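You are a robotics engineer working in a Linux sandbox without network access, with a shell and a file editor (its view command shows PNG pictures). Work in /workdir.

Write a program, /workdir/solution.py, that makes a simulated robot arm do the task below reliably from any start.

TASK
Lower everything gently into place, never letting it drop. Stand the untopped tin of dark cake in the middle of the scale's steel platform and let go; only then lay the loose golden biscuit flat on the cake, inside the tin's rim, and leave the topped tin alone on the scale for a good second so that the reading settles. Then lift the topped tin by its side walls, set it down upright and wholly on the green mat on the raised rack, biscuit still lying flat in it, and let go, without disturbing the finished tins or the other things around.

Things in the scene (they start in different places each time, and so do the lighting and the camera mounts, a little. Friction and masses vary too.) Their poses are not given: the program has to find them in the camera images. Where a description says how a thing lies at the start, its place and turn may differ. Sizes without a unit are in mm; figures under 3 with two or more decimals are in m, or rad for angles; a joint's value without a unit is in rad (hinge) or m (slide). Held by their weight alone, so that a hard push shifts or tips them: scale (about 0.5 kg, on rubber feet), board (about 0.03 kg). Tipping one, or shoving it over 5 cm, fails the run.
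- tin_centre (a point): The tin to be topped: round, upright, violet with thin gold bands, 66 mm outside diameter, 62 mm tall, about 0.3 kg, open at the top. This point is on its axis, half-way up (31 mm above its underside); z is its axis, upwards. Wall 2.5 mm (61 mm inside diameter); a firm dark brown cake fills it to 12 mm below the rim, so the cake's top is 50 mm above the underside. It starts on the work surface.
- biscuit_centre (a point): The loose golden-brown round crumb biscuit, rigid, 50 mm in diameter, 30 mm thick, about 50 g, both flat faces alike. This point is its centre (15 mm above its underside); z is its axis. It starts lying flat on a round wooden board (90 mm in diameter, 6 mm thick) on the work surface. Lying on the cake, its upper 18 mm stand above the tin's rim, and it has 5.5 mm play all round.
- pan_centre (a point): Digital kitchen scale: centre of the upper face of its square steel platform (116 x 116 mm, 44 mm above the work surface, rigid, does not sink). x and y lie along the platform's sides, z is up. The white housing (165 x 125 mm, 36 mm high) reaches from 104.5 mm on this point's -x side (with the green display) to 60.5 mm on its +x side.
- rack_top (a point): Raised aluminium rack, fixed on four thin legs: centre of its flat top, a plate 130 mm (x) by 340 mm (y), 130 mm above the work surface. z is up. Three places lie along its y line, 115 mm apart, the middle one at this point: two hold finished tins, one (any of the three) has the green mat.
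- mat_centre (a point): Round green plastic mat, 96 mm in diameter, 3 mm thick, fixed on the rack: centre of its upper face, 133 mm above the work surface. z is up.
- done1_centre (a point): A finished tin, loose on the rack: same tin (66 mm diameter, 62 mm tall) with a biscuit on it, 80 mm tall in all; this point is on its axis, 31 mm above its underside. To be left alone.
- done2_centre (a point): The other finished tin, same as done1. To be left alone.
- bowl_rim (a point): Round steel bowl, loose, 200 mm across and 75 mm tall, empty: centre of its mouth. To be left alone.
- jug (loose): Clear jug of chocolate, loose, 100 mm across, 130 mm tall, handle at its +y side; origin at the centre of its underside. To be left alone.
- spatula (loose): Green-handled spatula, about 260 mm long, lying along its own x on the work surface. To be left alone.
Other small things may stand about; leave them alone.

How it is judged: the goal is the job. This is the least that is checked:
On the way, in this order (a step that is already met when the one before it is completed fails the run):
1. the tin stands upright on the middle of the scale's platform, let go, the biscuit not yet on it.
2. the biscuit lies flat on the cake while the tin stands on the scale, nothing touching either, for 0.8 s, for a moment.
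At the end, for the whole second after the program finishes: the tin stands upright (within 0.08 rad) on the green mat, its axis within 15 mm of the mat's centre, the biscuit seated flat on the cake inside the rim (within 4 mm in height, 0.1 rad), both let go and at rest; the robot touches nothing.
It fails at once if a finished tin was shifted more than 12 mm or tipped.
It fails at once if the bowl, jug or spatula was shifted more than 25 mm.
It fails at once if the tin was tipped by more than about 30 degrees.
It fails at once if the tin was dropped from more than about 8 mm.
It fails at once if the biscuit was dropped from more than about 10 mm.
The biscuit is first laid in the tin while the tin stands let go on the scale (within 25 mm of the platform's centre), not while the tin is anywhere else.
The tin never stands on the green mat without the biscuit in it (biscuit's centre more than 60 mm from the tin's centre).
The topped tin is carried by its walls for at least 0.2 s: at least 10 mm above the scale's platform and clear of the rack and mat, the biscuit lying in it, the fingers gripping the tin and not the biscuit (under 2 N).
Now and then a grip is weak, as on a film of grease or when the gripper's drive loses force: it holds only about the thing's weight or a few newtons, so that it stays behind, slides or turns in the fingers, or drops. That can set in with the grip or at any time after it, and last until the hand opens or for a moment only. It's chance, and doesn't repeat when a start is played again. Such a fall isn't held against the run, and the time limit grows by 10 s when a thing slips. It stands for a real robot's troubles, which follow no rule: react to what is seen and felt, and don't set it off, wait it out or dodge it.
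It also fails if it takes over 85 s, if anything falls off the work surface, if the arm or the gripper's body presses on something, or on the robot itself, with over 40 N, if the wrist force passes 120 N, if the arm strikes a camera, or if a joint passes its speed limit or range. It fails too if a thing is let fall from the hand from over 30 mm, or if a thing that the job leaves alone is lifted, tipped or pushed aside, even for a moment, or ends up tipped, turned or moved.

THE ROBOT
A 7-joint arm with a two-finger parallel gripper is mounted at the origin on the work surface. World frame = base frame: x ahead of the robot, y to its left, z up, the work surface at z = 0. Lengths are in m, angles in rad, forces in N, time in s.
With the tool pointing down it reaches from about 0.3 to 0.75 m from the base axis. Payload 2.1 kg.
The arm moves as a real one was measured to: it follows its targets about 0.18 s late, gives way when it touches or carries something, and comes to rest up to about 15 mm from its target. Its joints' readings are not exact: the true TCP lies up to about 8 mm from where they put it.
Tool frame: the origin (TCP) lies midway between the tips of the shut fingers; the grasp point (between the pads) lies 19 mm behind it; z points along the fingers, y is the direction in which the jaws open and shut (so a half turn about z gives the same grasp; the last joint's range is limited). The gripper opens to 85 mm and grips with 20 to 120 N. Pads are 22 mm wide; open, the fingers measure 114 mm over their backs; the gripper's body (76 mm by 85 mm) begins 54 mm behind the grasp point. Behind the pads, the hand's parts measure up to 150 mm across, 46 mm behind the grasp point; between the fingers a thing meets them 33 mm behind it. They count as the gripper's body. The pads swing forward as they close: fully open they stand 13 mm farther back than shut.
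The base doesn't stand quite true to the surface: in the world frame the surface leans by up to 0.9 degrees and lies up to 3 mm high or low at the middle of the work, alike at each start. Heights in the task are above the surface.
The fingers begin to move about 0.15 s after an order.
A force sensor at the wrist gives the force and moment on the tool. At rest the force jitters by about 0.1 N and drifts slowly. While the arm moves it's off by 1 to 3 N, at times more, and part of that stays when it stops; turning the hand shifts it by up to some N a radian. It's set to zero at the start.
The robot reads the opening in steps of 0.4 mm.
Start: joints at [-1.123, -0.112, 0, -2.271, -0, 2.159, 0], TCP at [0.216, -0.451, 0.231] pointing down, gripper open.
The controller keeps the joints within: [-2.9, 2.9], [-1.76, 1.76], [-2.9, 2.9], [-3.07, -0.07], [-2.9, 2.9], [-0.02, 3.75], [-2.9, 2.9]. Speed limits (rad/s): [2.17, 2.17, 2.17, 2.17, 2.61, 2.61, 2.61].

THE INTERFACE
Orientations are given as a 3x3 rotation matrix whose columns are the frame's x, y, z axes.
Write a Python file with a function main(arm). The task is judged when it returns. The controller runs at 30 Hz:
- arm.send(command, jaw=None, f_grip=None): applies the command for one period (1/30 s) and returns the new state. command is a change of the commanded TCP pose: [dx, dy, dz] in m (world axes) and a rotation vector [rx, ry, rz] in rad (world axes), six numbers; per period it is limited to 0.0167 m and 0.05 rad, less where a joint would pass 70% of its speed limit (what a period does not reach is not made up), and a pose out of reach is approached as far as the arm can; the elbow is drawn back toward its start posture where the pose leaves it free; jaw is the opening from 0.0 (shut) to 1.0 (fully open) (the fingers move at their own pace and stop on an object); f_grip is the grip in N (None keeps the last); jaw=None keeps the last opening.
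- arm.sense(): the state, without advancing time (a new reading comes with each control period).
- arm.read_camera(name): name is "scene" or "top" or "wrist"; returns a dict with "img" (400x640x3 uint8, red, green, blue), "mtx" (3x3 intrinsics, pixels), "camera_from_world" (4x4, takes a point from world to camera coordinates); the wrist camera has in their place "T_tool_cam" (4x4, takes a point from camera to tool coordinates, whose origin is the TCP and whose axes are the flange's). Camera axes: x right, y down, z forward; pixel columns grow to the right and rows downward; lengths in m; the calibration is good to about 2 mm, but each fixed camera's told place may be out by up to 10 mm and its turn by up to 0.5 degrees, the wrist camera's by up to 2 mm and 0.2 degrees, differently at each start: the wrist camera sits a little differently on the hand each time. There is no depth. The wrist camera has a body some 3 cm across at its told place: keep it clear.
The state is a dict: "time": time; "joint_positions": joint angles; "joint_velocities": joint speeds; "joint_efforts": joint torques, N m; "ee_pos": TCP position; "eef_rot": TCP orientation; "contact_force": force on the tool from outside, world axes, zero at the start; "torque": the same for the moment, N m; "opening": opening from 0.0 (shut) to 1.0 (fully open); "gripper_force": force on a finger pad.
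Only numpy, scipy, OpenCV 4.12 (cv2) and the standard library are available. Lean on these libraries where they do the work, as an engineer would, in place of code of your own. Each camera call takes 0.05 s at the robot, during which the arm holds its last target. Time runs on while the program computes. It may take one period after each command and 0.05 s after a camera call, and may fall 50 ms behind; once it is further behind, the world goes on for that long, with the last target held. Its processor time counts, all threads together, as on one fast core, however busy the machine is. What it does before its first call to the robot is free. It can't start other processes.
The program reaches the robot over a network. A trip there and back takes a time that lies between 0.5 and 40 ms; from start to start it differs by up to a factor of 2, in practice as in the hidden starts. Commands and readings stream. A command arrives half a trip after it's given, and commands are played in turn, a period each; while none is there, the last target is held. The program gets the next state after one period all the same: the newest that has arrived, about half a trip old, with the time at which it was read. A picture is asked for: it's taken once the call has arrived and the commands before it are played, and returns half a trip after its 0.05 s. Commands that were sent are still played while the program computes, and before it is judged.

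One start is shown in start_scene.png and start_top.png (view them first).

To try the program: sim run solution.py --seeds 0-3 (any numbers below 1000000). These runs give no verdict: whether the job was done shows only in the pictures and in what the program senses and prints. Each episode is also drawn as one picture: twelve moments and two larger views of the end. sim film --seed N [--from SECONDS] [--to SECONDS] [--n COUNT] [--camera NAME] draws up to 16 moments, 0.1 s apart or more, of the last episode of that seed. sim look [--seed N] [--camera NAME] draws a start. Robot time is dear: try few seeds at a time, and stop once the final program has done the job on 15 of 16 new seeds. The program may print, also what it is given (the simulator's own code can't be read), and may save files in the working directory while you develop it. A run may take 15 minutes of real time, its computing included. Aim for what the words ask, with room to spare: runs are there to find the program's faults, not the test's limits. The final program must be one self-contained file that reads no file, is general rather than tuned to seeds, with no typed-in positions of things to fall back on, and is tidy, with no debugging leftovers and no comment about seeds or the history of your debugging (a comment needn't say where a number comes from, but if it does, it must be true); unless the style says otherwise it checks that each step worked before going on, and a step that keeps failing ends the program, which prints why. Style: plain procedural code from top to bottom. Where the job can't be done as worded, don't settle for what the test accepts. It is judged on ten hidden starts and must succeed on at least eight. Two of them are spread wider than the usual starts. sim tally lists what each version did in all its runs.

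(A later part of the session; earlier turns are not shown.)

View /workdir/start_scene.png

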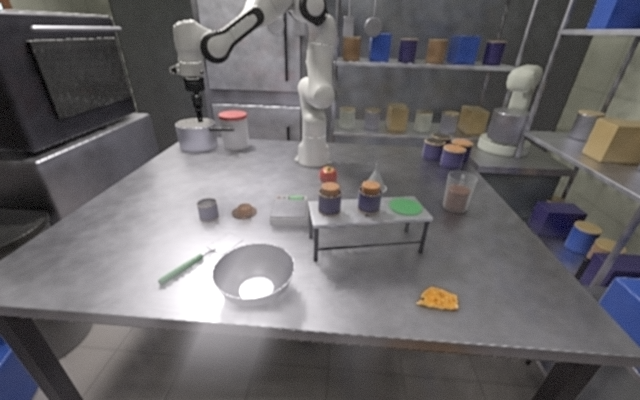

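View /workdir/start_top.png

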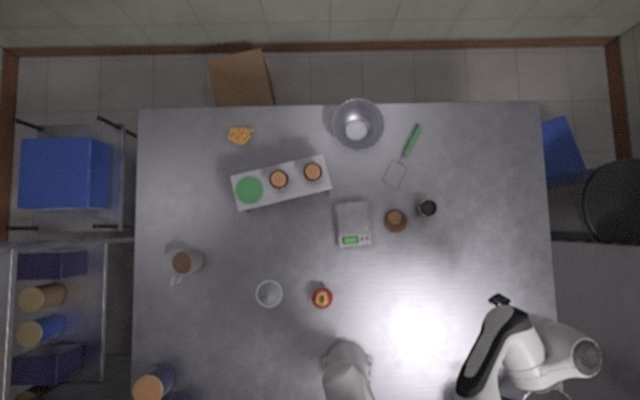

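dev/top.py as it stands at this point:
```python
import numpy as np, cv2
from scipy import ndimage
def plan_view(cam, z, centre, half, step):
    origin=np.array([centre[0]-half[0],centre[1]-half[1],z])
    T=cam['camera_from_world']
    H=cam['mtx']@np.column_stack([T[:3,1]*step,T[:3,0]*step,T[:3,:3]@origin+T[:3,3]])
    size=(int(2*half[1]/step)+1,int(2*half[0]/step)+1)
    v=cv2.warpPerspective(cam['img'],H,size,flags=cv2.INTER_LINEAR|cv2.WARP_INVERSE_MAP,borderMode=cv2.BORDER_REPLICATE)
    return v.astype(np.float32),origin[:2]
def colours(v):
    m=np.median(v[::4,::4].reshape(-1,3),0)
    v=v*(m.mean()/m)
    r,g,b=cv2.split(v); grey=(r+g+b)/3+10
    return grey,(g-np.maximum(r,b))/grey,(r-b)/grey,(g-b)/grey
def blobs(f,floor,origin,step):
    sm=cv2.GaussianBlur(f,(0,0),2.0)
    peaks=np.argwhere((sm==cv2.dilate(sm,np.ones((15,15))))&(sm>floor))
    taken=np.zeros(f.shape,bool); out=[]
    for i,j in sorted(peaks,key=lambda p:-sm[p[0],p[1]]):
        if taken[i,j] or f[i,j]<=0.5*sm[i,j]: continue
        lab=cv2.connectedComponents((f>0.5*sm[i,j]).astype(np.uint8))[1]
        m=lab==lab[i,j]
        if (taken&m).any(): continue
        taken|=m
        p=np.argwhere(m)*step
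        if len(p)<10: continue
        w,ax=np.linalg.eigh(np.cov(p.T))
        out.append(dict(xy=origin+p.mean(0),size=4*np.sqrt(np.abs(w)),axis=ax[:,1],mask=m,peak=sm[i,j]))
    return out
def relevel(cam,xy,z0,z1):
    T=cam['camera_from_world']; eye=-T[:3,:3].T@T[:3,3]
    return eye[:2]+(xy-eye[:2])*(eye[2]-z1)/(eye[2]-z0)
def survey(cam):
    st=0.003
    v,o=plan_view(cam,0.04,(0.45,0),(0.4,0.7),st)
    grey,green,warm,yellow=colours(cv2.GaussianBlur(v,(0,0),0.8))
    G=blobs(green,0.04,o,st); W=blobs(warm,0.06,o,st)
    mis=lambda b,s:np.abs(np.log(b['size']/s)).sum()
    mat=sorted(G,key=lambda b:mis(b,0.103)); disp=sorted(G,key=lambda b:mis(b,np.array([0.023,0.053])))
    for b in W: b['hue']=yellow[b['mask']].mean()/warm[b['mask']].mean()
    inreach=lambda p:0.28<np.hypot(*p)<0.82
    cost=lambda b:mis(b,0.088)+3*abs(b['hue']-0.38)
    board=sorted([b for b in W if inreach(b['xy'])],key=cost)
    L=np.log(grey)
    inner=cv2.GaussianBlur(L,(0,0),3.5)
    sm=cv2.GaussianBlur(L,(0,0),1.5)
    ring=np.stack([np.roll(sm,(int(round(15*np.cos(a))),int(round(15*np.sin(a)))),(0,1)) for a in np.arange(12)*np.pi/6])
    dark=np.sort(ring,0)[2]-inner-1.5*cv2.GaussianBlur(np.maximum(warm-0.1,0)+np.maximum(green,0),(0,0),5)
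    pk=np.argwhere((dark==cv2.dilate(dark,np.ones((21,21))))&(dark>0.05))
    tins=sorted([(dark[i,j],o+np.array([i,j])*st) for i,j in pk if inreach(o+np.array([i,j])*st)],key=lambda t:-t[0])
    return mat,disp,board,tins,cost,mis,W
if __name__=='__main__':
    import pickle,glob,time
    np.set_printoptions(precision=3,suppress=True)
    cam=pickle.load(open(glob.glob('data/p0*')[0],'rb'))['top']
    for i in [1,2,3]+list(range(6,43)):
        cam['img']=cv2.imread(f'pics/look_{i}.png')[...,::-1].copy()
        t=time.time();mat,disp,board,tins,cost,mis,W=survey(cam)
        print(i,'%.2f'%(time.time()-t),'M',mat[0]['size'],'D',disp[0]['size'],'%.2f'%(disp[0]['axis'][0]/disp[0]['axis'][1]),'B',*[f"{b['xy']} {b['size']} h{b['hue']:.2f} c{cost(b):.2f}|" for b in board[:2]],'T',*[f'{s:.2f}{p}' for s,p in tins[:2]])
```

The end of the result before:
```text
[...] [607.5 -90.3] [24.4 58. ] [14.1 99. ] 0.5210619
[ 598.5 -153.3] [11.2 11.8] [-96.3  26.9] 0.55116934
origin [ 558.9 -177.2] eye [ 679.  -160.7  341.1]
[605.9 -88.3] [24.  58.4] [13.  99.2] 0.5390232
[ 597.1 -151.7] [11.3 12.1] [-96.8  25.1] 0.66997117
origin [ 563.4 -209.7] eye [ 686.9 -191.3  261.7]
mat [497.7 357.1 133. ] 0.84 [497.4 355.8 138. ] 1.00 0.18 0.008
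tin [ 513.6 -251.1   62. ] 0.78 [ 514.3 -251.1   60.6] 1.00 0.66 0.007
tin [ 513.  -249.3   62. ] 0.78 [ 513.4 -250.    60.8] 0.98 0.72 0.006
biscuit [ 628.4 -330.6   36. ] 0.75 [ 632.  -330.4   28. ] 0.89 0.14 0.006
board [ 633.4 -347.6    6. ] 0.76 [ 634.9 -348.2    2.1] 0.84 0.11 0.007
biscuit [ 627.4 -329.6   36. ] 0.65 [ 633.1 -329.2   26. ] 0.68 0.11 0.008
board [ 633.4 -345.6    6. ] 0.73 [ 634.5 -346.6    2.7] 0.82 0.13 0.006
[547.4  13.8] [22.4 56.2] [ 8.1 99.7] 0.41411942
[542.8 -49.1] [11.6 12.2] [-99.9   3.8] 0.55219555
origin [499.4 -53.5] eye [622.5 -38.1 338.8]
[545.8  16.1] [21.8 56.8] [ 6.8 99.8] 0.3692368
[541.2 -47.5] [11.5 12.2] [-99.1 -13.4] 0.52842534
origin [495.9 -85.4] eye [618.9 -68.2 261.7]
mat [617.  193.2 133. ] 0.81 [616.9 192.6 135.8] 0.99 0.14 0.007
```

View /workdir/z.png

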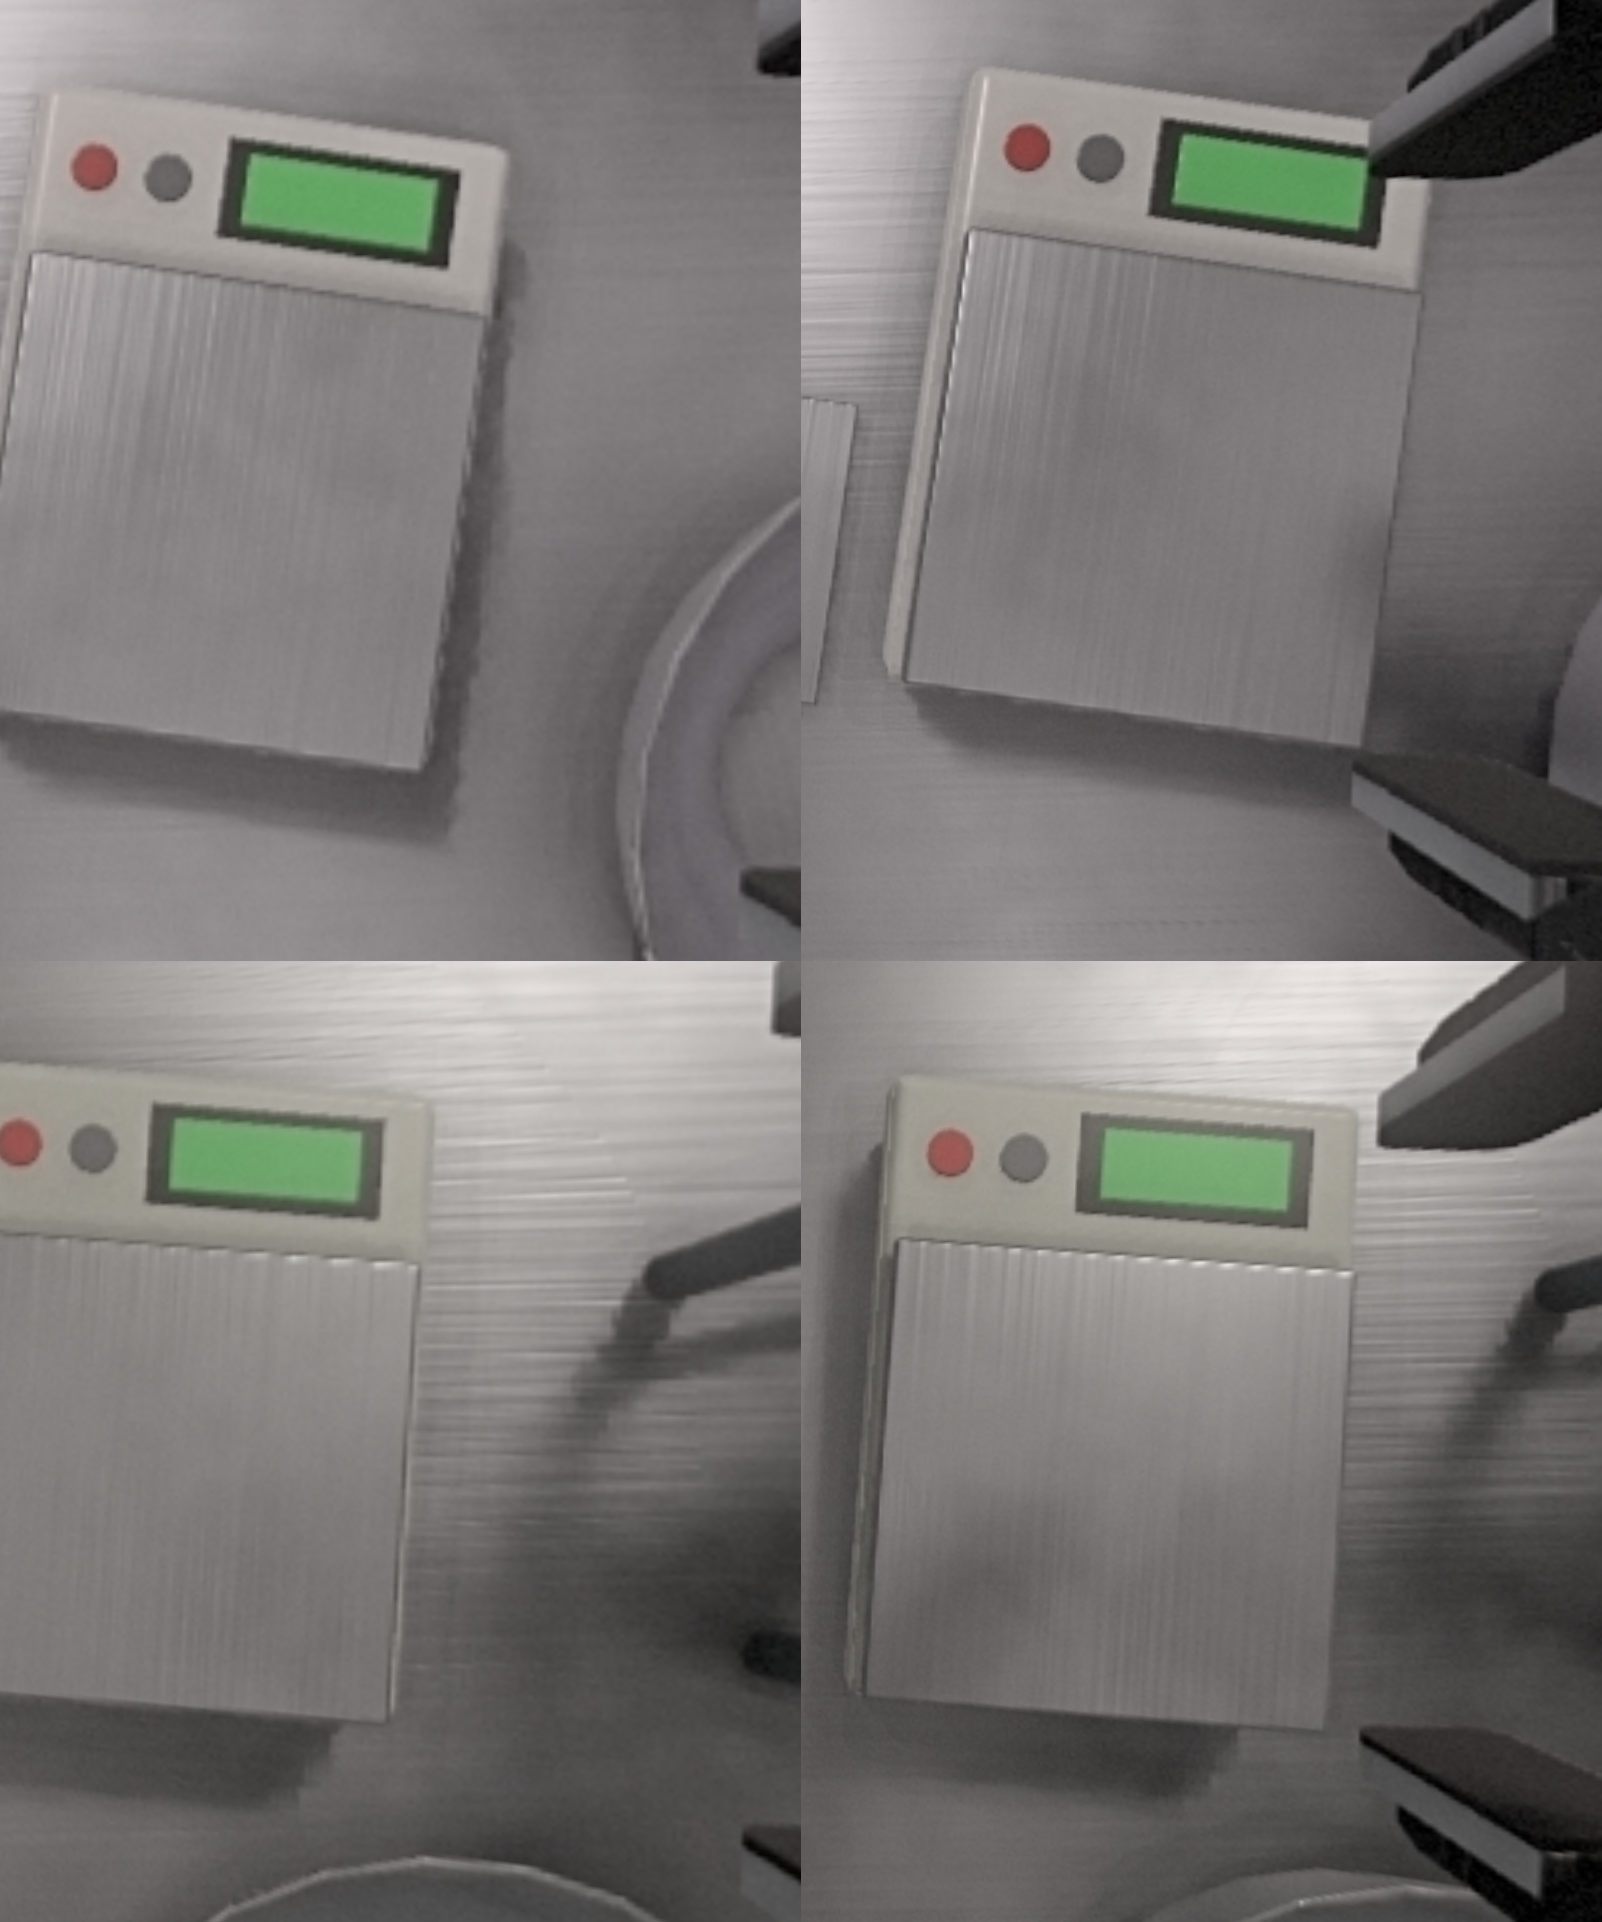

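```bash
cd /workdir; cat > solution.py <<'E'
"""Stand the tin on the scale, top it with the biscuit, and move it to the mat.

The overhead camera gives the rough layout, the wrist camera the exact places,
and the force sensor says when a thing has been set down. A tin is located by
the centre of its rim, the biscuit and the mat by the centres of their top faces.
Lengths are in m, angles in rad, forces in N, times in s.
"""
from itertools import combinations
from types import SimpleNamespace

import cv2
import numpy as np
from scipy.optimize import least_squares
from scipy.spatial.transform import Rotation

# Sizes of the things.
HEIGHT = {"tin": 0.062, "biscuit": 0.030}
WIDTH = {"tin": 0.066, "biscuit": 0.050}
EDGE_RADIUS = {"tin": 0.0305, "biscuit": 0.0243, "mat": 0.048}  # of the edge the camera sees
CAKE_DEPTH = 0.012
BOARD_TOP = 0.006
HOUSING_TOP = 0.036
PAN_TOP = 0.044
MAT_TOP = 0.133
FINISHED_TOP = 0.210
RACK_PITCH = 0.115
DISPLAY_ON_SCALE = np.array([-0.083, 0.019])  # from the platform's centre, in its axes
DISPLAY_TO_BUTTON = 0.0645

# The hand.
RATE = 30
LAG_STEPS = 6
JAW_SPAN = 0.085
GRIP_FORCE = {"tin": 60.0, "biscuit": 40.0}
GRIP_DEPTH = {"tin": 0.028, "biscuit": 0.015}  # TCP below the thing's top
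# Upright cylinders that enclose the open hand: tool x, tool y, radius, underside above the TCP.
HAND = [(0.0, 0.045, 0.014, 0.0), (0.0, -0.045, 0.014, 0.0),
        (0.0, 0.055, 0.022, 0.035), (0.0, -0.055, 0.022, 0.035),
        (0.0, 0.0, 0.055, 0.06), (-0.045, 0.0, 0.03, 0.11), (-0.083, 0.0, 0.03, 0.11)]

FREE_SPEED = 0.40
CARRY_SPEED = 0.22
NEAR_SPEED = 0.12
TOUCH_SPEED = 0.018
TOUCH_FORCE = 4.0
LOOK_HEIGHT = 0.16
TRIES = 4
UP = np.array([0.0, 0.0, 1.0])


def report(bot, text):
    print(f"[{bot.state['time']:5.1f} s] {text}")


def apart(a, b):
    """Horizontal distance between two points."""
    return float(np.hypot(a[0] - b[0], a[1] - b[1]))


def at_height(point, z):
    return np.array([point[0], point[1], z])


def left_of(axis):
    return np.array([-axis[1], axis[0]])


# ---------------------------------------------------------------- pictures

def wrist_picture(bot):
    cam = dict(bot.arm.read_camera("wrist"))
    bot.state = bot.arm.sense()
    tool = np.eye(4)
    tool[:3, :3], tool[:3, 3] = bot.state["eef_rot"], bot.state["ee_pos"]
    cam["camera_from_world"] = np.linalg.inv(tool @ cam["T_tool_cam"])
    return cam


def eye_of(cam):
    return np.linalg.inv(cam["camera_from_world"])[:3, 3]


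def along_sight(cam, point, z):
    """The point at height z that the camera sees in the same place as `point`."""
    eye = eye_of(cam)
    return eye + (point - eye) * (z - eye[2]) / (point[2] - eye[2])


def plan_view(cam, centre, half, step):
    """The picture redrawn on the level plane through `centre`, rows along x and columns
    along y. Returns it with the world position of its first pixel."""
    origin = centre - np.array([half[0], half[1], 0.0])
    pose = cam["camera_from_world"][:3]
    warp = cam["mtx"] @ np.column_stack([pose[:, 1] * step, pose[:, 0] * step, pose @ np.r_[origin, 1]])
    size = (int(2 * half[1] / step) + 1, int(2 * half[0] / step) + 1)
    view = cv2.warpPerspective(cam["img"], warp, size, flags=cv2.INTER_LINEAR | cv2.WARP_INVERSE_MAP,
                               borderMode=cv2.BORDER_REPLICATE)
    return view.astype(np.float32), origin


def colour_maps(view):
    """Brightness and colour strengths, white-balanced on the grey work surface."""
    tint = np.median(view[::4, ::4].reshape(-1, 3), axis=0) + 1
    r, g, b = cv2.split(cv2.GaussianBlur(view, (0, 0), 0.8) * (tint.mean() / tint))
    grey = (r + g + b) / 3 + 10
    return SimpleNamespace(grey=grey, green=(g - np.maximum(r, b)) / grey,
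                           warm=(r - b) / grey, red=(r - g) / grey)


def peaks_of(field, floor, window):
    """Local maxima above `floor`, the strongest first."""
    cells = np.argwhere((field == cv2.dilate(field, np.ones((window, window)))) & (field > floor))
    return sorted(map(tuple, cells), key=lambda cell: -field[cell])


def blobs_of(field, floor, origin, step):
    """Patches of a colour map, each cut out at half its own peak."""
    smooth = cv2.GaussianBlur(field, (0, 0), 2.0)
    taken = np.zeros(field.shape, bool)
    blobs = []
    for cell in peaks_of(smooth, floor, 15):
        if taken[cell] or field[cell] <= smooth[cell] / 2:
            continue
        labels = cv2.connectedComponents((field > smooth[cell] / 2).astype(np.uint8))[1]
        mask = labels == labels[cell]
        if mask.sum() < 10 or (taken & mask).any():
            continue
        taken |= mask
        points = np.argwhere(mask) * step
        spread, axes = np.linalg.eigh(np.cov(points.T))
        blobs.append(SimpleNamespace(centre=origin + np.r_[points.mean(axis=0), 0], mask=mask,
                                     size=4 * np.sqrt(np.abs(spread)) + 1e-4, axis=axes[:, 1]))
    return blobs


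def size_misfit(blob, size):
    return np.abs(np.log(blob.size / size)).sum()


def ring_response(field, radius, softness):
    """How well the field falls outwards across a circle of `radius` pixels round each pixel."""
    field = cv2.GaussianBlur(field, (0, 0), 1.0)
    along_x, along_y = cv2.Sobel(field, -1, 0, 1) / 8, cv2.Sobel(field, -1, 1, 0) / 8
    norm = np.hypot(along_x, along_y) + softness
    x, y = np.mgrid[-int(radius) - 4:int(radius) + 5, -int(radius) - 4:int(radius) + 5]
    distance = np.hypot(x, y) + 1e-6
    ring = np.exp(-0.5 * ((distance - radius) / 1.2) ** 2)
    ring /= ring.sum() * distance
    return -(cv2.filter2D(along_x / norm, -1, ring * x, borderType=cv2.BORDER_CONSTANT)
             + cv2.filter2D(along_y / norm, -1, ring * y, borderType=cv2.BORDER_CONSTANT))


# ---------------------------------------------------------------- the layout, from overhead

def overhead_view(bot):
    cam = bot.arm.read_camera("top")
    step = 0.003
    view, origin = plan_view(cam, np.array([0.55, 0.0, HOUSING_TOP]), (0.48, 0.75), step)
    maps = colour_maps(view)
    return SimpleNamespace(cam=cam, step=step, origin=origin, maps=maps,
                           green=blobs_of(maps.green, 0.04, origin, step),
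                           warm=blobs_of(maps.warm, 0.06, origin, step))


def in_reach(point):
    return 0.27 < np.hypot(point[0], point[1]) < 0.82


def find_rack(top):
    """The mat, and the two finished tins that stand in a row with it."""
    if not top.green or len(top.warm) < 2:
        raise RuntimeError("the overhead camera shows no rack")
    mat = along_sight(top.cam, min(top.green, key=lambda b: size_misfit(b, 0.1)).centre, MAT_TOP)
    rows = []
    for pair in combinations(top.warm, 2):
        tins = [along_sight(top.cam, blob.centre, FINISHED_TOP - 0.005) for blob in pair]
        first, middle, last = sorted((p[:2] for p in [mat] + tins), key=lambda p: p[1])
        misfit = abs(apart(first, last) - 2 * RACK_PITCH) + 2 * apart(middle, (first + last) / 2)
        rows.append(SimpleNamespace(misfit=misfit, mat=mat, tins=tins, blobs=pair,
                                    centre=(first + middle + last) / 3,
                                    line=(last - first) / apart(first, last)))
    rack = min(rows, key=lambda row: row.misfit)
    if rack.misfit > 0.09:
        raise RuntimeError("the overhead camera shows no row of two finished tins and a mat")
    return rack


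def scale_pose(display, to_display):
    """Platform centre and x axis, from the display and the direction from the red button to it."""
    x_axis = -left_of(to_display)
    centre = display[:2] - DISPLAY_ON_SCALE @ np.array([x_axis, to_display])
    return SimpleNamespace(pan=at_height(centre, display[2] + PAN_TOP - HOUSING_TOP), x_axis=x_axis)


def scale_candidates(top):
    """Scale poses, the likeliest first: a small green oblong with a red spot beside it."""
    redness = cv2.dilate(top.maps.red, np.ones((7, 7)))
    found = []
    for blob in top.green:
        for direction in (blob.axis, -blob.axis):
            if in_reach(blob.centre):
                button = (blob.centre[:2] - direction * DISPLAY_TO_BUTTON - top.origin[:2]) / top.step
                red = redness[tuple(np.clip(np.rint(button).astype(int), 0, np.array(redness.shape) - 1))]
                found.append((size_misfit(blob, (0.027, 0.056)) - 3 * min(red, 0.15),
                              scale_pose(blob.centre, direction)))
    return [pose for _, pose in sorted(found, key=lambda item: item[0])]


def biscuit_candidates(top, rack, size):
    """Golden-brown round patches of about this size off the rack, the likeliest first."""
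    def misfit(blob):
        hue = top.maps.red[blob.mask].mean() / top.maps.warm[blob.mask].mean()
        return size_misfit(blob, size) + 3 * abs(hue - 0.61)

    blobs = [b for b in top.warm if in_reach(b.centre) and all(apart(
        along_sight(top.cam, b.centre, FINISHED_TOP), tin) > 0.04 for tin in rack.tins)]
    return [blob.centre for blob in sorted(blobs, key=misfit)]


def tin_candidates(bot, top, rack):
    """Dark colourless discs that are neither on the rack nor the hand, the likeliest first."""
    light = np.log(top.maps.grey)
    smooth = cv2.GaussianBlur(light, (0, 0), 1.5)
    turns = np.arange(12) * np.pi / 6
    shifts = np.rint(np.column_stack([np.cos(turns), np.sin(turns)]) * 0.045 / top.step).astype(int)
    surround = np.sort([np.roll(smooth, shift, (0, 1)) for shift in shifts], axis=0)[2]
    colour = np.maximum(top.maps.warm - 0.1, 0) + np.maximum(top.maps.green, 0)
    dark = surround - cv2.GaussianBlur(light, (0, 0), 3.5) - 1.5 * cv2.GaussianBlur(colour, (0, 0), 5)
    hand = [along_sight(top.cam, bot.state["ee_pos"] + UP * h, HOUSING_TOP) for h in (0.0, 0.1, 0.2)]
    places = [top.origin + np.r_[cell, 0] * top.step for cell in peaks_of(dark, 0.05, 21)]
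    return [along_sight(top.cam, p, HEIGHT["tin"]) for p in places
            if in_reach(p) and all(apart(p, h) > 0.15 for h in hand)
            and all(apart(along_sight(top.cam, p, FINISHED_TOP), tin) > 0.07 for tin in rack.tins)]


def find_bowl(top):
    """The best circle of the bowl's size."""
    view, origin = plan_view(top.cam, np.array([0.6, 0.0, 0.075]), (0.45, 0.7), top.step)
    light = np.log(view.mean(axis=2) + 10)
    response = np.abs(ring_response(light, 0.099 / top.step, 0.01))
    return origin + np.r_[np.unravel_index(response.argmax(), response.shape), 0] * top.step


# ---------------------------------------------------------------- exact places, from the wrist

def shade(kind, rgb):
    """A mix of the colours that falls outwards across the round edge of this kind of thing."""
    r, g, b = rgb[..., 0], rgb[..., 1], rgb[..., 2]
    if kind == "tin":
        return -np.log((r + g) / 2 + 25)
    if kind == "biscuit":
        return (r + g - 1.5 * b) / 150
    return (2 * g - r - b) / 120


def fit_edge(cam, kind, centre):
    """Fit a level circle of the known radius to the edge near `centre`.
    Returns its centre and the share of it that was seen."""
    radius, eye = EDGE_RADIUS[kind], eye_of(cam)
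    turns = np.arange(90) * 2 * np.pi / 90
    spokes = np.column_stack([np.cos(turns), np.sin(turns), np.zeros(90)])
    image = cam["img"].astype(np.float32)
    projection = cam["mtx"] @ cam["camera_from_world"][:3]
    for span in (0.004, 0.002, 0.0012):
        radii = radius + np.arange(-span - 0.001, span + 0.00101, 0.0002)
        pixels = (centre + spokes[:, None] * radii[:, None]) @ projection[:, :3].T + projection[:, 3]
        pixels = (pixels[..., :2] / pixels[..., 2:]).astype(np.float32)
        samples = cv2.remap(image, pixels, None, cv2.INTER_LINEAR, borderMode=cv2.BORDER_REPLICATE)
        profile = cv2.GaussianBlur(shade(kind, samples), (0, 3), 1.5)
        fall = profile[:, 2:-8] - profile[:, 8:-2]
        best = fall.argmax(axis=1)
        seen = (fall.max(axis=1) > 0.04) & (best > 0) & (best < fall.shape[1] - 1)
        if seen.sum() < 15:
            return centre, 0.0
        edge = (centre + spokes * radii[5:-5][best, None])[seen, :2]

        def misses(c):
            shrink = (centre[2] - eye[2]) / (c[2] - eye[2])
            return (np.linalg.norm(edge - eye[:2] - (c[:2] - eye[:2]) * shrink, axis=1) - radius * shrink) * 1000

        fit = least_squares(misses, centre, loss="cauchy", f_scale=span * 200, x_scale=0.001, max_nfev=15,
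                            bounds=(centre - 0.025, centre + 0.025))
        centre = fit.x
    return centre, np.sum(np.abs(fit.fun) < 0.6) / len(turns)


def locate(cam, kind, guess, reach, rises=(0.0,), least=0.5):
    """Centre of the thing within `reach` of the guess, trying each rise on its height; or None."""
    step, radius = 0.001, EDGE_RADIUS[kind]
    half = reach + radius + 0.005
    starts = []
    for rise in rises:
        view, origin = plan_view(cam, guess + UP * rise, (half, half), step)
        response = ring_response(shade(kind, view), radius / step, 0.02)
        border = int(radius / step) + 4
        response = response[border:-border, border:-border]
        cell = np.unravel_index(response.argmax(), response.shape)
        starts.append((response.max(), origin + np.r_[np.add(cell, border), 0] * step))
    score, start = max(starts, key=lambda item: item[0])
    centre, share = fit_edge(cam, kind, start)
    print("   locate", kind, np.round(centre * 1000, 1), round(float(score), 2), round(share, 2))  # DEV
    return centre if share >= least and score > 0.5 * least else None


def locate_scale(cam, guess):
    """Scale pose from its display and red button, whose spacing gives their height; or None."""
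    step = 0.001
    view, origin = plan_view(cam, at_height(guess, HOUSING_TOP), (0.14, 0.14), step)
    maps = colour_maps(view)
    displays = [b for b in blobs_of(maps.green, 0.1, origin, step) if size_misfit(b, (0.023, 0.057)) < 0.5]
    buttons = [b for b in blobs_of(maps.red, 0.15, origin, step) if size_misfit(b, 0.012) < 0.8]
    eye = eye_of(cam)
    for display in displays:
        for button in buttons:
            spacing = apart(display.centre, button.centre)
            direction = (display.centre - button.centre)[:2] / spacing
            if abs(spacing - DISPLAY_TO_BUTTON) < 0.006 and abs(direction @ display.axis) > 0.97:
                return scale_pose(eye + (display.centre - eye) * DISPLAY_TO_BUTTON / spacing, direction)
    return None


# ---------------------------------------------------------------- keeping clear

def obstacle(centre, top, radius=0.0, half=(0.0, 0.0), x_axis=(1.0, 0.0)):
    """An upright box with rounded corners; a cylinder if only the radius is given."""
    return SimpleNamespace(centre=np.array(centre[:2]), top=top, radius=radius, half=half,
                           axes=np.array([x_axis, left_of(x_axis)]))


def note_scale(bot, scale):
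    bot.obstacles["scale"] = obstacle(scale.pan[:2] - 0.022 * scale.x_axis, PAN_TOP,
                                      half=(0.083, 0.063), x_axis=scale.x_axis)


def note_rack(bot, rack):
    bot.obstacles["rack"] = obstacle(rack.centre, MAT_TOP, half=(0.17, 0.065), x_axis=rack.line)
    for number, tin in enumerate(rack.tins):
        bot.obstacles[f"finished {number}"] = obstacle(tin, FINISHED_TOP, WIDTH["tin"] / 2)


def note_thing(bot, kind, top):
    bot.obstacles[kind] = obstacle(top, top[2], WIDTH[kind] / 2)


def clearance(bot, points, yaws, ignore=()):
    """Least sideways gap between the hand, with what it holds, and anything tall enough to meet it."""
    points, yaws = np.atleast_2d(points), np.atleast_1d(yaws)
    forward = np.column_stack([np.cos(yaws), np.sin(yaws)])
    sideways = np.column_stack([np.sin(yaws), -np.cos(yaws)])
    parts = list(HAND)
    if bot.held:
        parts.append((0.0, 0.0, WIDTH[bot.held] / 2, GRIP_DEPTH[bot.held] - HEIGHT[bot.held]))
    least = 1.0
    for x, y, radius, underside in parts:
        centres = points[:, :2] + x * forward + y * sideways
        for name, thing in bot.obstacles.items():
            low = points[:, 2] + underside < thing.top + 0.008
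            if name not in ignore and low.any():
                outside = np.maximum(np.abs((centres[low] - thing.centre) @ thing.axes.T) - thing.half, 0)
                least = min(least, np.linalg.norm(outside, axis=1).min() - thing.radius - radius)
    return least


def route_clearance(bot, corners, first_yaw, last_yaw, ignore=()):
    points = np.vstack([np.linspace(a, b, 20) for a, b in zip(corners, corners[1:])])
    yaws = np.r_[np.linspace(first_yaw, last_yaw, 20), np.full(len(points) - 20, last_yaw)]
    return clearance(bot, points, yaws, ignore)


def roomiest_yaw(bot, point, wanted, ignore=()):
    """The turn of the hand nearest to `wanted` that leaves it room at this TCP position."""
    yaws = np.arctan2(point[1], point[0]) + np.linspace(-2.1, 2.1, 43)
    return max(yaws, key=lambda yaw: min(clearance(bot, point, yaw, ignore), 0.04) - 0.006 * abs(yaw - wanted))


# ---------------------------------------------------------------- moving

def pointing_down(yaw):
    c, s = np.cos(yaw), np.sin(yaw)
    return np.array([[c, s, 0.0], [s, -c, 0.0], [0.0, 0.0, -1.0]])


def connect(arm):
    state = arm.sense()
    pos, rot = np.array(state["ee_pos"]), np.array(state["eef_rot"])
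    yaw = np.arctan2(rot[1, 0], rot[0, 0])
    return SimpleNamespace(arm=arm, state=state, pos=pos, yaw=yaw, sent_pos=pos, sent_rot=rot,
                           past=[(pos, yaw)] * 2 * LAG_STEPS, trim=np.zeros(6), jaw=1.0, force=40.0,
                           held=None, lost=False, obstacles={})


def tick(bot, pos, yaw, trimmed=1.0):
    """One control period. The command is the wanted pose plus a trim that integrates the arm's
    tracking error while it moves slowly; `trimmed` switches that off, wholly or axis by axis."""
    bot.pos, bot.yaw = pos, yaw
    bot.past = bot.past[1:] + [(pos, yaw)]
    due_pos, due_yaw = bot.past[-1 - LAG_STEPS]
    error = np.r_[due_pos - bot.state["ee_pos"],
                  Rotation.from_matrix(pointing_down(due_yaw) @ bot.state["eef_rot"].T).as_rotvec()]
    pace = (np.linalg.norm(pos - bot.past[0][0]) + 0.1 * abs(yaw - bot.past[0][1])) * RATE / len(bot.past)
    gain = 0.08 / (1 + (pace / 0.06) ** 2)
    limit = np.array([0.025, 0.025, 0.025, 0.06, 0.06, 0.06])
    bot.trim = np.clip(bot.trim + gain * np.asarray(trimmed) * error, -limit, limit)
    target_pos = pos + bot.trim[:3]
    target_rot = Rotation.from_rotvec(bot.trim[3:]).as_matrix() @ pointing_down(yaw)
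    command = np.r_[target_pos - bot.sent_pos, Rotation.from_matrix(target_rot @ bot.sent_rot.T).as_rotvec()]
    bot.state = bot.arm.send(command, jaw=bot.jaw, f_grip=bot.force)
    bot.sent_pos, bot.sent_rot = target_pos, target_rot
    if bot.held and bot.state["opening"] * JAW_SPAN < WIDTH[bot.held] - 0.008:
        bot.lost = True


def hold(bot, seconds, trimmed=1.0):
    """Stay put. Returns the mean upward force on the tool."""
    forces = []
    for _ in range(round(seconds * RATE)):
        tick(bot, bot.pos, bot.yaw, trimmed)
        forces.append(bot.state["contact_force"][2])
    return np.mean(forces)


def settle(bot, within):
    """Wait until the TCP is nearly still and this close to where it is wanted."""
    for _ in range(2 * RATE):
        before = bot.state["ee_pos"]
        tick(bot, bot.pos, bot.yaw)
        now = bot.state["ee_pos"]
        if bot.lost or (np.linalg.norm(now - bot.pos) < within and np.linalg.norm(now - before) * RATE < 0.008):
            return


def move(bot, corners, speed, yaw=None, push_limit=np.inf):
    """Move smoothly through the corners, turning on the first leg that has a sideways part.
    Stops and returns False if the load is lost or something pushes up on the hand."""
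    start, start_yaw = bot.pos, bot.yaw
    turn = 0.0 if yaw is None else yaw - start_yaw
    legs = np.diff(np.vstack([start, corners]), axis=0)
    turns = np.zeros(len(legs))
    turns[np.argmax(np.linalg.norm(legs[:, :2], axis=1) > 0.002)] = turn
    lengths = np.linalg.norm(legs, axis=1)
    times = np.max([1.5 * lengths / speed, 1.5 * np.abs(turns) / 1.3,
                    np.sqrt(1.5 * lengths / speed), np.full(len(legs), 0.05)], axis=0)
    begins = np.r_[0.0, np.cumsum(0.8 * times[:-1])]
    free_force = bot.state["contact_force"][2]
    for count in range(1, int((begins + times).max() * RATE) + 2):
        done = np.clip((count / RATE - begins) / times, 0, 1)
        done = done * done * (3 - 2 * done)
        tick(bot, start + done @ legs, start_yaw + done @ turns)
        if bot.lost or bot.state["contact_force"][2] - free_force > push_limit:
            return False
    return True


def travel(bot, goal, yaw):
    """Move the empty hand to the goal, rising over whatever is in the way, and come to rest."""
    start = bot.pos
    corners = [goal]
    for level in (0.0, LOOK_HEIGHT, FINISHED_TOP + 0.05):
        corners = [at_height(start, max(start[2], level)), at_height(goal, max(goal[2], level))]
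        if route_clearance(bot, corners, bot.yaw, yaw) > 0.02:
            break
    move(bot, corners + [goal], FREE_SPEED, yaw)
    settle(bot, 0.012)


def set_jaw(bot, jaw):
    """Open or shut the fingers and wait until they have stopped."""
    bot.jaw = jaw
    hold(bot, 0.3, trimmed=0.0)
    for _ in range(15):
        before = bot.state["opening"]
        hold(bot, 0.1, trimmed=0.0)
        if abs(bot.state["opening"] - before) < 0.008:
            return


def let_go(bot):
    """Open the hand and raise it clear of what it held."""
    bot.held, bot.lost = None, False
    set_jaw(bot, 1.0)
    move(bot, [bot.pos + UP * 0.075], CARRY_SPEED)
    settle(bot, 0.012)


# ---------------------------------------------------------------- picking and placing

def held_offset(bot, kind):
    """Where the held thing's top is from the TCP, in tool axes; None if it is not seen there."""
    cam = wrist_picture(bot)
    tcp = bot.state["ee_pos"]
    top = locate(cam, kind, tcp + UP * GRIP_DEPTH[kind], 0.015, (0.0, -0.008, -0.016, -0.024), least=0.25)
    return None if top is None else bot.state["eef_rot"].T @ (top - tcp)


def lower_until_touch(bot, lowest):
    """Lower slowly until the load stands on something. Returns False at TCP height `lowest`."""
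    free_force = hold(bot, 0.2)
    recent = [free_force] * 3
    while bot.pos[2] > lowest and not bot.lost:
        pressing = recent[-1] - free_force > TOUCH_FORCE / 2
        tick(bot, bot.pos - UP * TOUCH_SPEED / RATE, bot.yaw, 0.0 if pressing else (1, 1, 0, 1, 1, 1))
        recent = recent[1:] + [bot.state["contact_force"][2]]
        if np.mean(recent) - free_force > TOUCH_FORCE:
            bot.pos = bot.pos + UP * 0.001
            if hold(bot, 0.2, trimmed=0.0) - free_force > TOUCH_FORCE / 2:
                print("   touch", np.round(bot.state["ee_pos"] * 1000, 1), "expected", round(lowest * 1000 + 12, 1))  # DEV
                return True
    return False


def pick_up(bot, kind, top, yaw):
    """Grip the thing whose top was seen at `top` and lift it a little.
    Returns its offset in the hand, or None, with the hand open again, if that did not work."""
    if apart(bot.pos, top) > 0.03 or abs(yaw - bot.yaw) > 0.2:
        travel(bot, top + UP * 0.06, yaw)
    move(bot, [top + UP * 0.015], CARRY_SPEED, yaw)
    settle(bot, 0.004)
    top = locate(wrist_picture(bot), kind, top, 0.015, least=0.35)
    if top is None:
        report(bot, f"the {kind} is not under the hand")
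        let_go(bot)
        return None
    grip = top - UP * GRIP_DEPTH[kind]
    if not move(bot, [at_height(grip, bot.pos[2] - 0.005), grip], NEAR_SPEED, push_limit=10.0):
        report(bot, f"the fingers met something on the way down to the {kind}")
        let_go(bot)
        return None
    settle(bot, 0.0012)
    locate(wrist_picture(bot), kind, top, 0.015, least=0.35)  # DEV
    bot.force = GRIP_FORCE[kind]
    set_jaw(bot, 0.0)
    width = bot.state["opening"] * JAW_SPAN
    print("   grip", np.round(bot.state["ee_pos"] * 1000, 1), round(width * 1000, 1), bot.state["gripper_force"])  # DEV
    if abs(width - WIDTH[kind]) > 0.005:
        report(bot, f"the fingers stopped at {width * 1000:.0f} mm, which is not the {kind}")
        let_go(bot)
        return None
    bot.held = kind
    held_offset(bot, kind)  # DEV
    move(bot, [grip + UP * 0.012], NEAR_SPEED / 2)
    settle(bot, 0.005)
    offset = None if bot.lost else held_offset(bot, kind)
    print("   offset", None if offset is None else np.round(offset * 1000, 1))  # DEV
    if offset is None or offset[2] + GRIP_DEPTH[kind] > 0.005:
        report(bot, f"the {kind} did not come up with the fingers")
        lower_until_touch(bot, grip[2] - 0.003)
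        let_go(bot)
        return None
    return offset


def carry(bot, kind, routes, yaw, floor):
    """Carry the load along the first route that has room, as low as it can be above `floor`."""
    hang = HEIGHT[kind] - GRIP_DEPTH[kind]
    lowest = max(floor + 0.022 + hang, bot.pos[2])
    for level in (lowest, max(lowest, 0.12 + hang), FINISHED_TOP + 0.03 + hang):
        for route in routes:
            corners = [at_height(point, level) for point in [bot.pos] + route]
            if route_clearance(bot, corners, bot.yaw, yaw, ignore=(kind,)) > 0.012:
                return move(bot, corners, CARRY_SPEED, yaw)
    raise RuntimeError(f"there is no room to carry the {kind}")


def set_down(bot, kind, place, gap):
    """Line the load up `gap` above `place`, lower it until it stands there, and let go."""
    settle(bot, 0.006)
    offset = None if bot.lost else held_offset(bot, kind)
    print("   offset", None if offset is None else np.round(offset * 1000, 1))  # DEV
    if offset is None:
        report(bot, f"the {kind} has slipped")
        offset = np.array([0.0, 0.0, -GRIP_DEPTH[kind]])
    standing = place + UP * HEIGHT[kind] - pointing_down(bot.yaw) @ offset
    if not bot.lost:
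        move(bot, [standing + UP * gap], NEAR_SPEED, push_limit=8.0)
        settle(bot, 0.001)
        wrist_picture(bot)  # DEV
        if not lower_until_touch(bot, standing[2] - 0.012) and not bot.lost:
            report(bot, f"no touch was felt under the {kind}")
    let_go(bot)


def search(bot, kind, guesses, yaw):
    """Look at each guess in turn from above until the thing is seen. Returns its top."""
    for guess in guesses[:3]:
        turn = roomiest_yaw(bot, guess - UP * GRIP_DEPTH[kind], yaw, ignore=(kind,))
        travel(bot, at_height(guess, max(guess[2] + 0.06, LOOK_HEIGHT - 0.02)), turn)
        top = locate(wrist_picture(bot), kind, guess, 0.06, (0.0, -0.015, 0.015))
        if top is not None:
            note_thing(bot, kind, top)
            return top
    raise RuntimeError(f"the {kind} cannot be found")


def main(arm):
    bot = connect(arm)
    top = overhead_view(bot)
    rack = find_rack(top)
    note_rack(bot, rack)
    bot.obstacles["bowl"] = obstacle(find_bowl(top), 0.075, 0.1)
    tins = tin_candidates(bot, top, rack)
    biscuits = biscuit_candidates(top, rack, 0.082)
    scale = scale_candidates(top)[0]
    note_thing(bot, "biscuit", biscuits[0])
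    pan_yaw = roomiest_yaw(bot, scale.pan + UP * 0.034, 0.5)
    travel(bot, at_height(scale.pan, LOOK_HEIGHT), pan_yaw)
    scale = locate_scale(wrist_picture(bot), scale.pan)
    note_scale(bot, scale)
    report(bot, f"scale {scale.pan} yaw {pan_yaw}")
    tin = search(bot, "tin", tins, pan_yaw)
    while pick_up(bot, "tin", tin, bot.yaw) is None:
        tin = search(bot, "tin", [tin], bot.yaw)
    carry(bot, "tin", [[scale.pan]], pan_yaw, PAN_TOP)
    set_down(bot, "tin", scale.pan, 0.012)
    tin = locate(wrist_picture(bot), "tin", scale.pan + UP * 0.062, 0.03)
    note_thing(bot, "tin", tin)
    report(bot, "tin placed")
    biscuit = search(bot, "biscuit", biscuits, pan_yaw)
    while pick_up(bot, "biscuit", biscuit, bot.yaw) is None:
        biscuit = search(bot, "biscuit", [biscuit], bot.yaw)
    carry(bot, "biscuit", [[tin]], pan_yaw, tin[2])
    set_down(bot, "biscuit", tin - UP * CAKE_DEPTH, 0.018)
    cam = wrist_picture(bot)
    locate(cam, "tin", tin, 0.02)
    locate(cam, "biscuit", tin + UP * 0.018, 0.02)
    del bot.obstacles["biscuit"]
    report(bot, "biscuit placed")
    mat_yaw = np.arctan2(rack.line[1], rack.line[0])
    travel(bot, at_height(rack.mat, FINISHED_TOP + 0.05), mat_yaw)
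    mat = locate(wrist_picture(bot), "mat", rack.mat, 0.05)
    travel(bot, tin + UP * 0.06, pan_yaw)
    while pick_up(bot, "tin", tin, bot.yaw) is None:
        pass
    side = left_of(rack.line) * 0.125
    end = rack.centre - rack.line * 0.17
    carry(bot, "tin", [[mat], [end + side, mat[:2] + side, mat]], mat_yaw, mat[2])
    set_down(bot, "tin", mat, 0.012)
    cam = wrist_picture(bot)
    locate(cam, "tin", mat + UP * 0.062, 0.02)
    locate(cam, "biscuit", mat + UP * 0.08, 0.02)
    report(bot, "done")
E
cat > dev/wrap.py <<'E'

_main = main
def main(arm):
    import pickle, time, traceback
    log=[]; shots=[]
    class P:
        def send(s,c,jaw=None,f_grip=None):
            r=arm.send(c,jaw=jaw,f_grip=f_grip); log.append((np.array(c),jaw,r)); return r
        def sense(s): return arm.sense()
        def read_camera(s,n):
            c=arm.read_camera(n); shots.append((n,c,arm.sense())); return c
    try: _main(P())
    except Exception: print(traceback.format_exc())
    name='data/r_%d.pk'%int(time.time()*1000); print('saved',name)
    pickle.dump(dict(log=log,shots=shots),open(name,'wb'))
E
cat > dev/go.sh <<'E'
#!/bin/bash
cd /workdir; cat solution.py dev/wrap.py > dev/run.py; sim run dev/run.py --seeds $1
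E
chmod +x dev/go.sh
cat > dev/toptest.py <<'E'
import sys; sys.path.insert(0,'/workdir')
from solution import *
import pickle,glob,time
np.set_printoptions(precision=3,suppress=True)
cam=pickle.load(open(glob.glob('data/p0*')[0],'rb'))['top']
outs=[]
for i in [1,2,3]+list(range(6,int(sys.argv[1]))):
    cam['img']=cv2.imread(f'pics/look_{i}.png')[...,::-1].copy()
    bot=SimpleNamespace(arm=SimpleNamespace(read_camera=lambda n:cam),state=dict(ee_pos=np.array([.216,-.451,.231])))
    t=time.time(); top=overhead_view(bot); rack=find_rack(top); bowl=find_bowl(top); T=tin_candidates(bot,top,rack);B=biscuit_candidates(top,rack,.082);S=scale_candidates(top)
    print(i,'%.2f'%(time.time()-t),'%.3f'%rack.misfit,end=' | ')
    im=cam['img'][...,::-1].copy(); P=cam['mtx']@cam['camera_from_world'][:3]
    def dr(p,c,r=5):
        q=P@np.r_[p,1]; cv2.circle(im,(int(q[0]/q[2]),int(q[1]/q[2])),r,c,2)
    dr(rack.mat,(255,255,255));[dr(p,(255,255,255)) for p in rack.tins];dr(bowl,(255,255,0),28);dr(T[0],(0,0,255));dr(B[0],(255,0,0));dr(S[0].pan,(0,255,255))
    outs.append(im[90:320,160:500])
outs=outs[-40:]
cv2.imwrite('m.png',np.vstack([np.hstack(outs[k:k+5]) for k in range(0,40,5)]))
E
python3 dev/toptest.py 43
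```

View /workdir/m.png

```text
1 0.06 0.009 | 2 0.05 0.017 | 3 0.05 0.021 | 6 0.05 0.016 | 7 0.06 0.009 | 8 0.04 0.007 | 9 0.04 0.011 | 10 0.05 0.013 | 11 0.05 0.011 | 12 0.04 0.010 | 13 0.05 0.018 | 14 0.05 0.009 | 15 0.05 0.014 | 16 0.05 0.005 | 17 0.04 0.010 | 18 0.05 0.009 | 19 0.05 0.012 | 20 0.04 0.010 | 21 0.04 0.009 | 22 0.04 0.012 | 23 0.05 0.012 | 24 0.04 0.012 | 25 0.05 0.011 | 26 0.04 0.019 | 27 0.04 0.017 | 28 0.05 0.016 | 29 0.05 0.018 | 30 0.04 0.015 | 31 0.05 0.011 | 32 0.04 0.003 | 33 0.05 0.007 | 34 0.05 0.013 | 35 0.04 0.002 | 36 0.04 0.012 | 37 0.04 0.008 | 38 0.05 0.007 | 39 0.05 0.011 | 40 0.05 0.014 | 41 0.04 0.006 | 42 0.04 0.012 |
```

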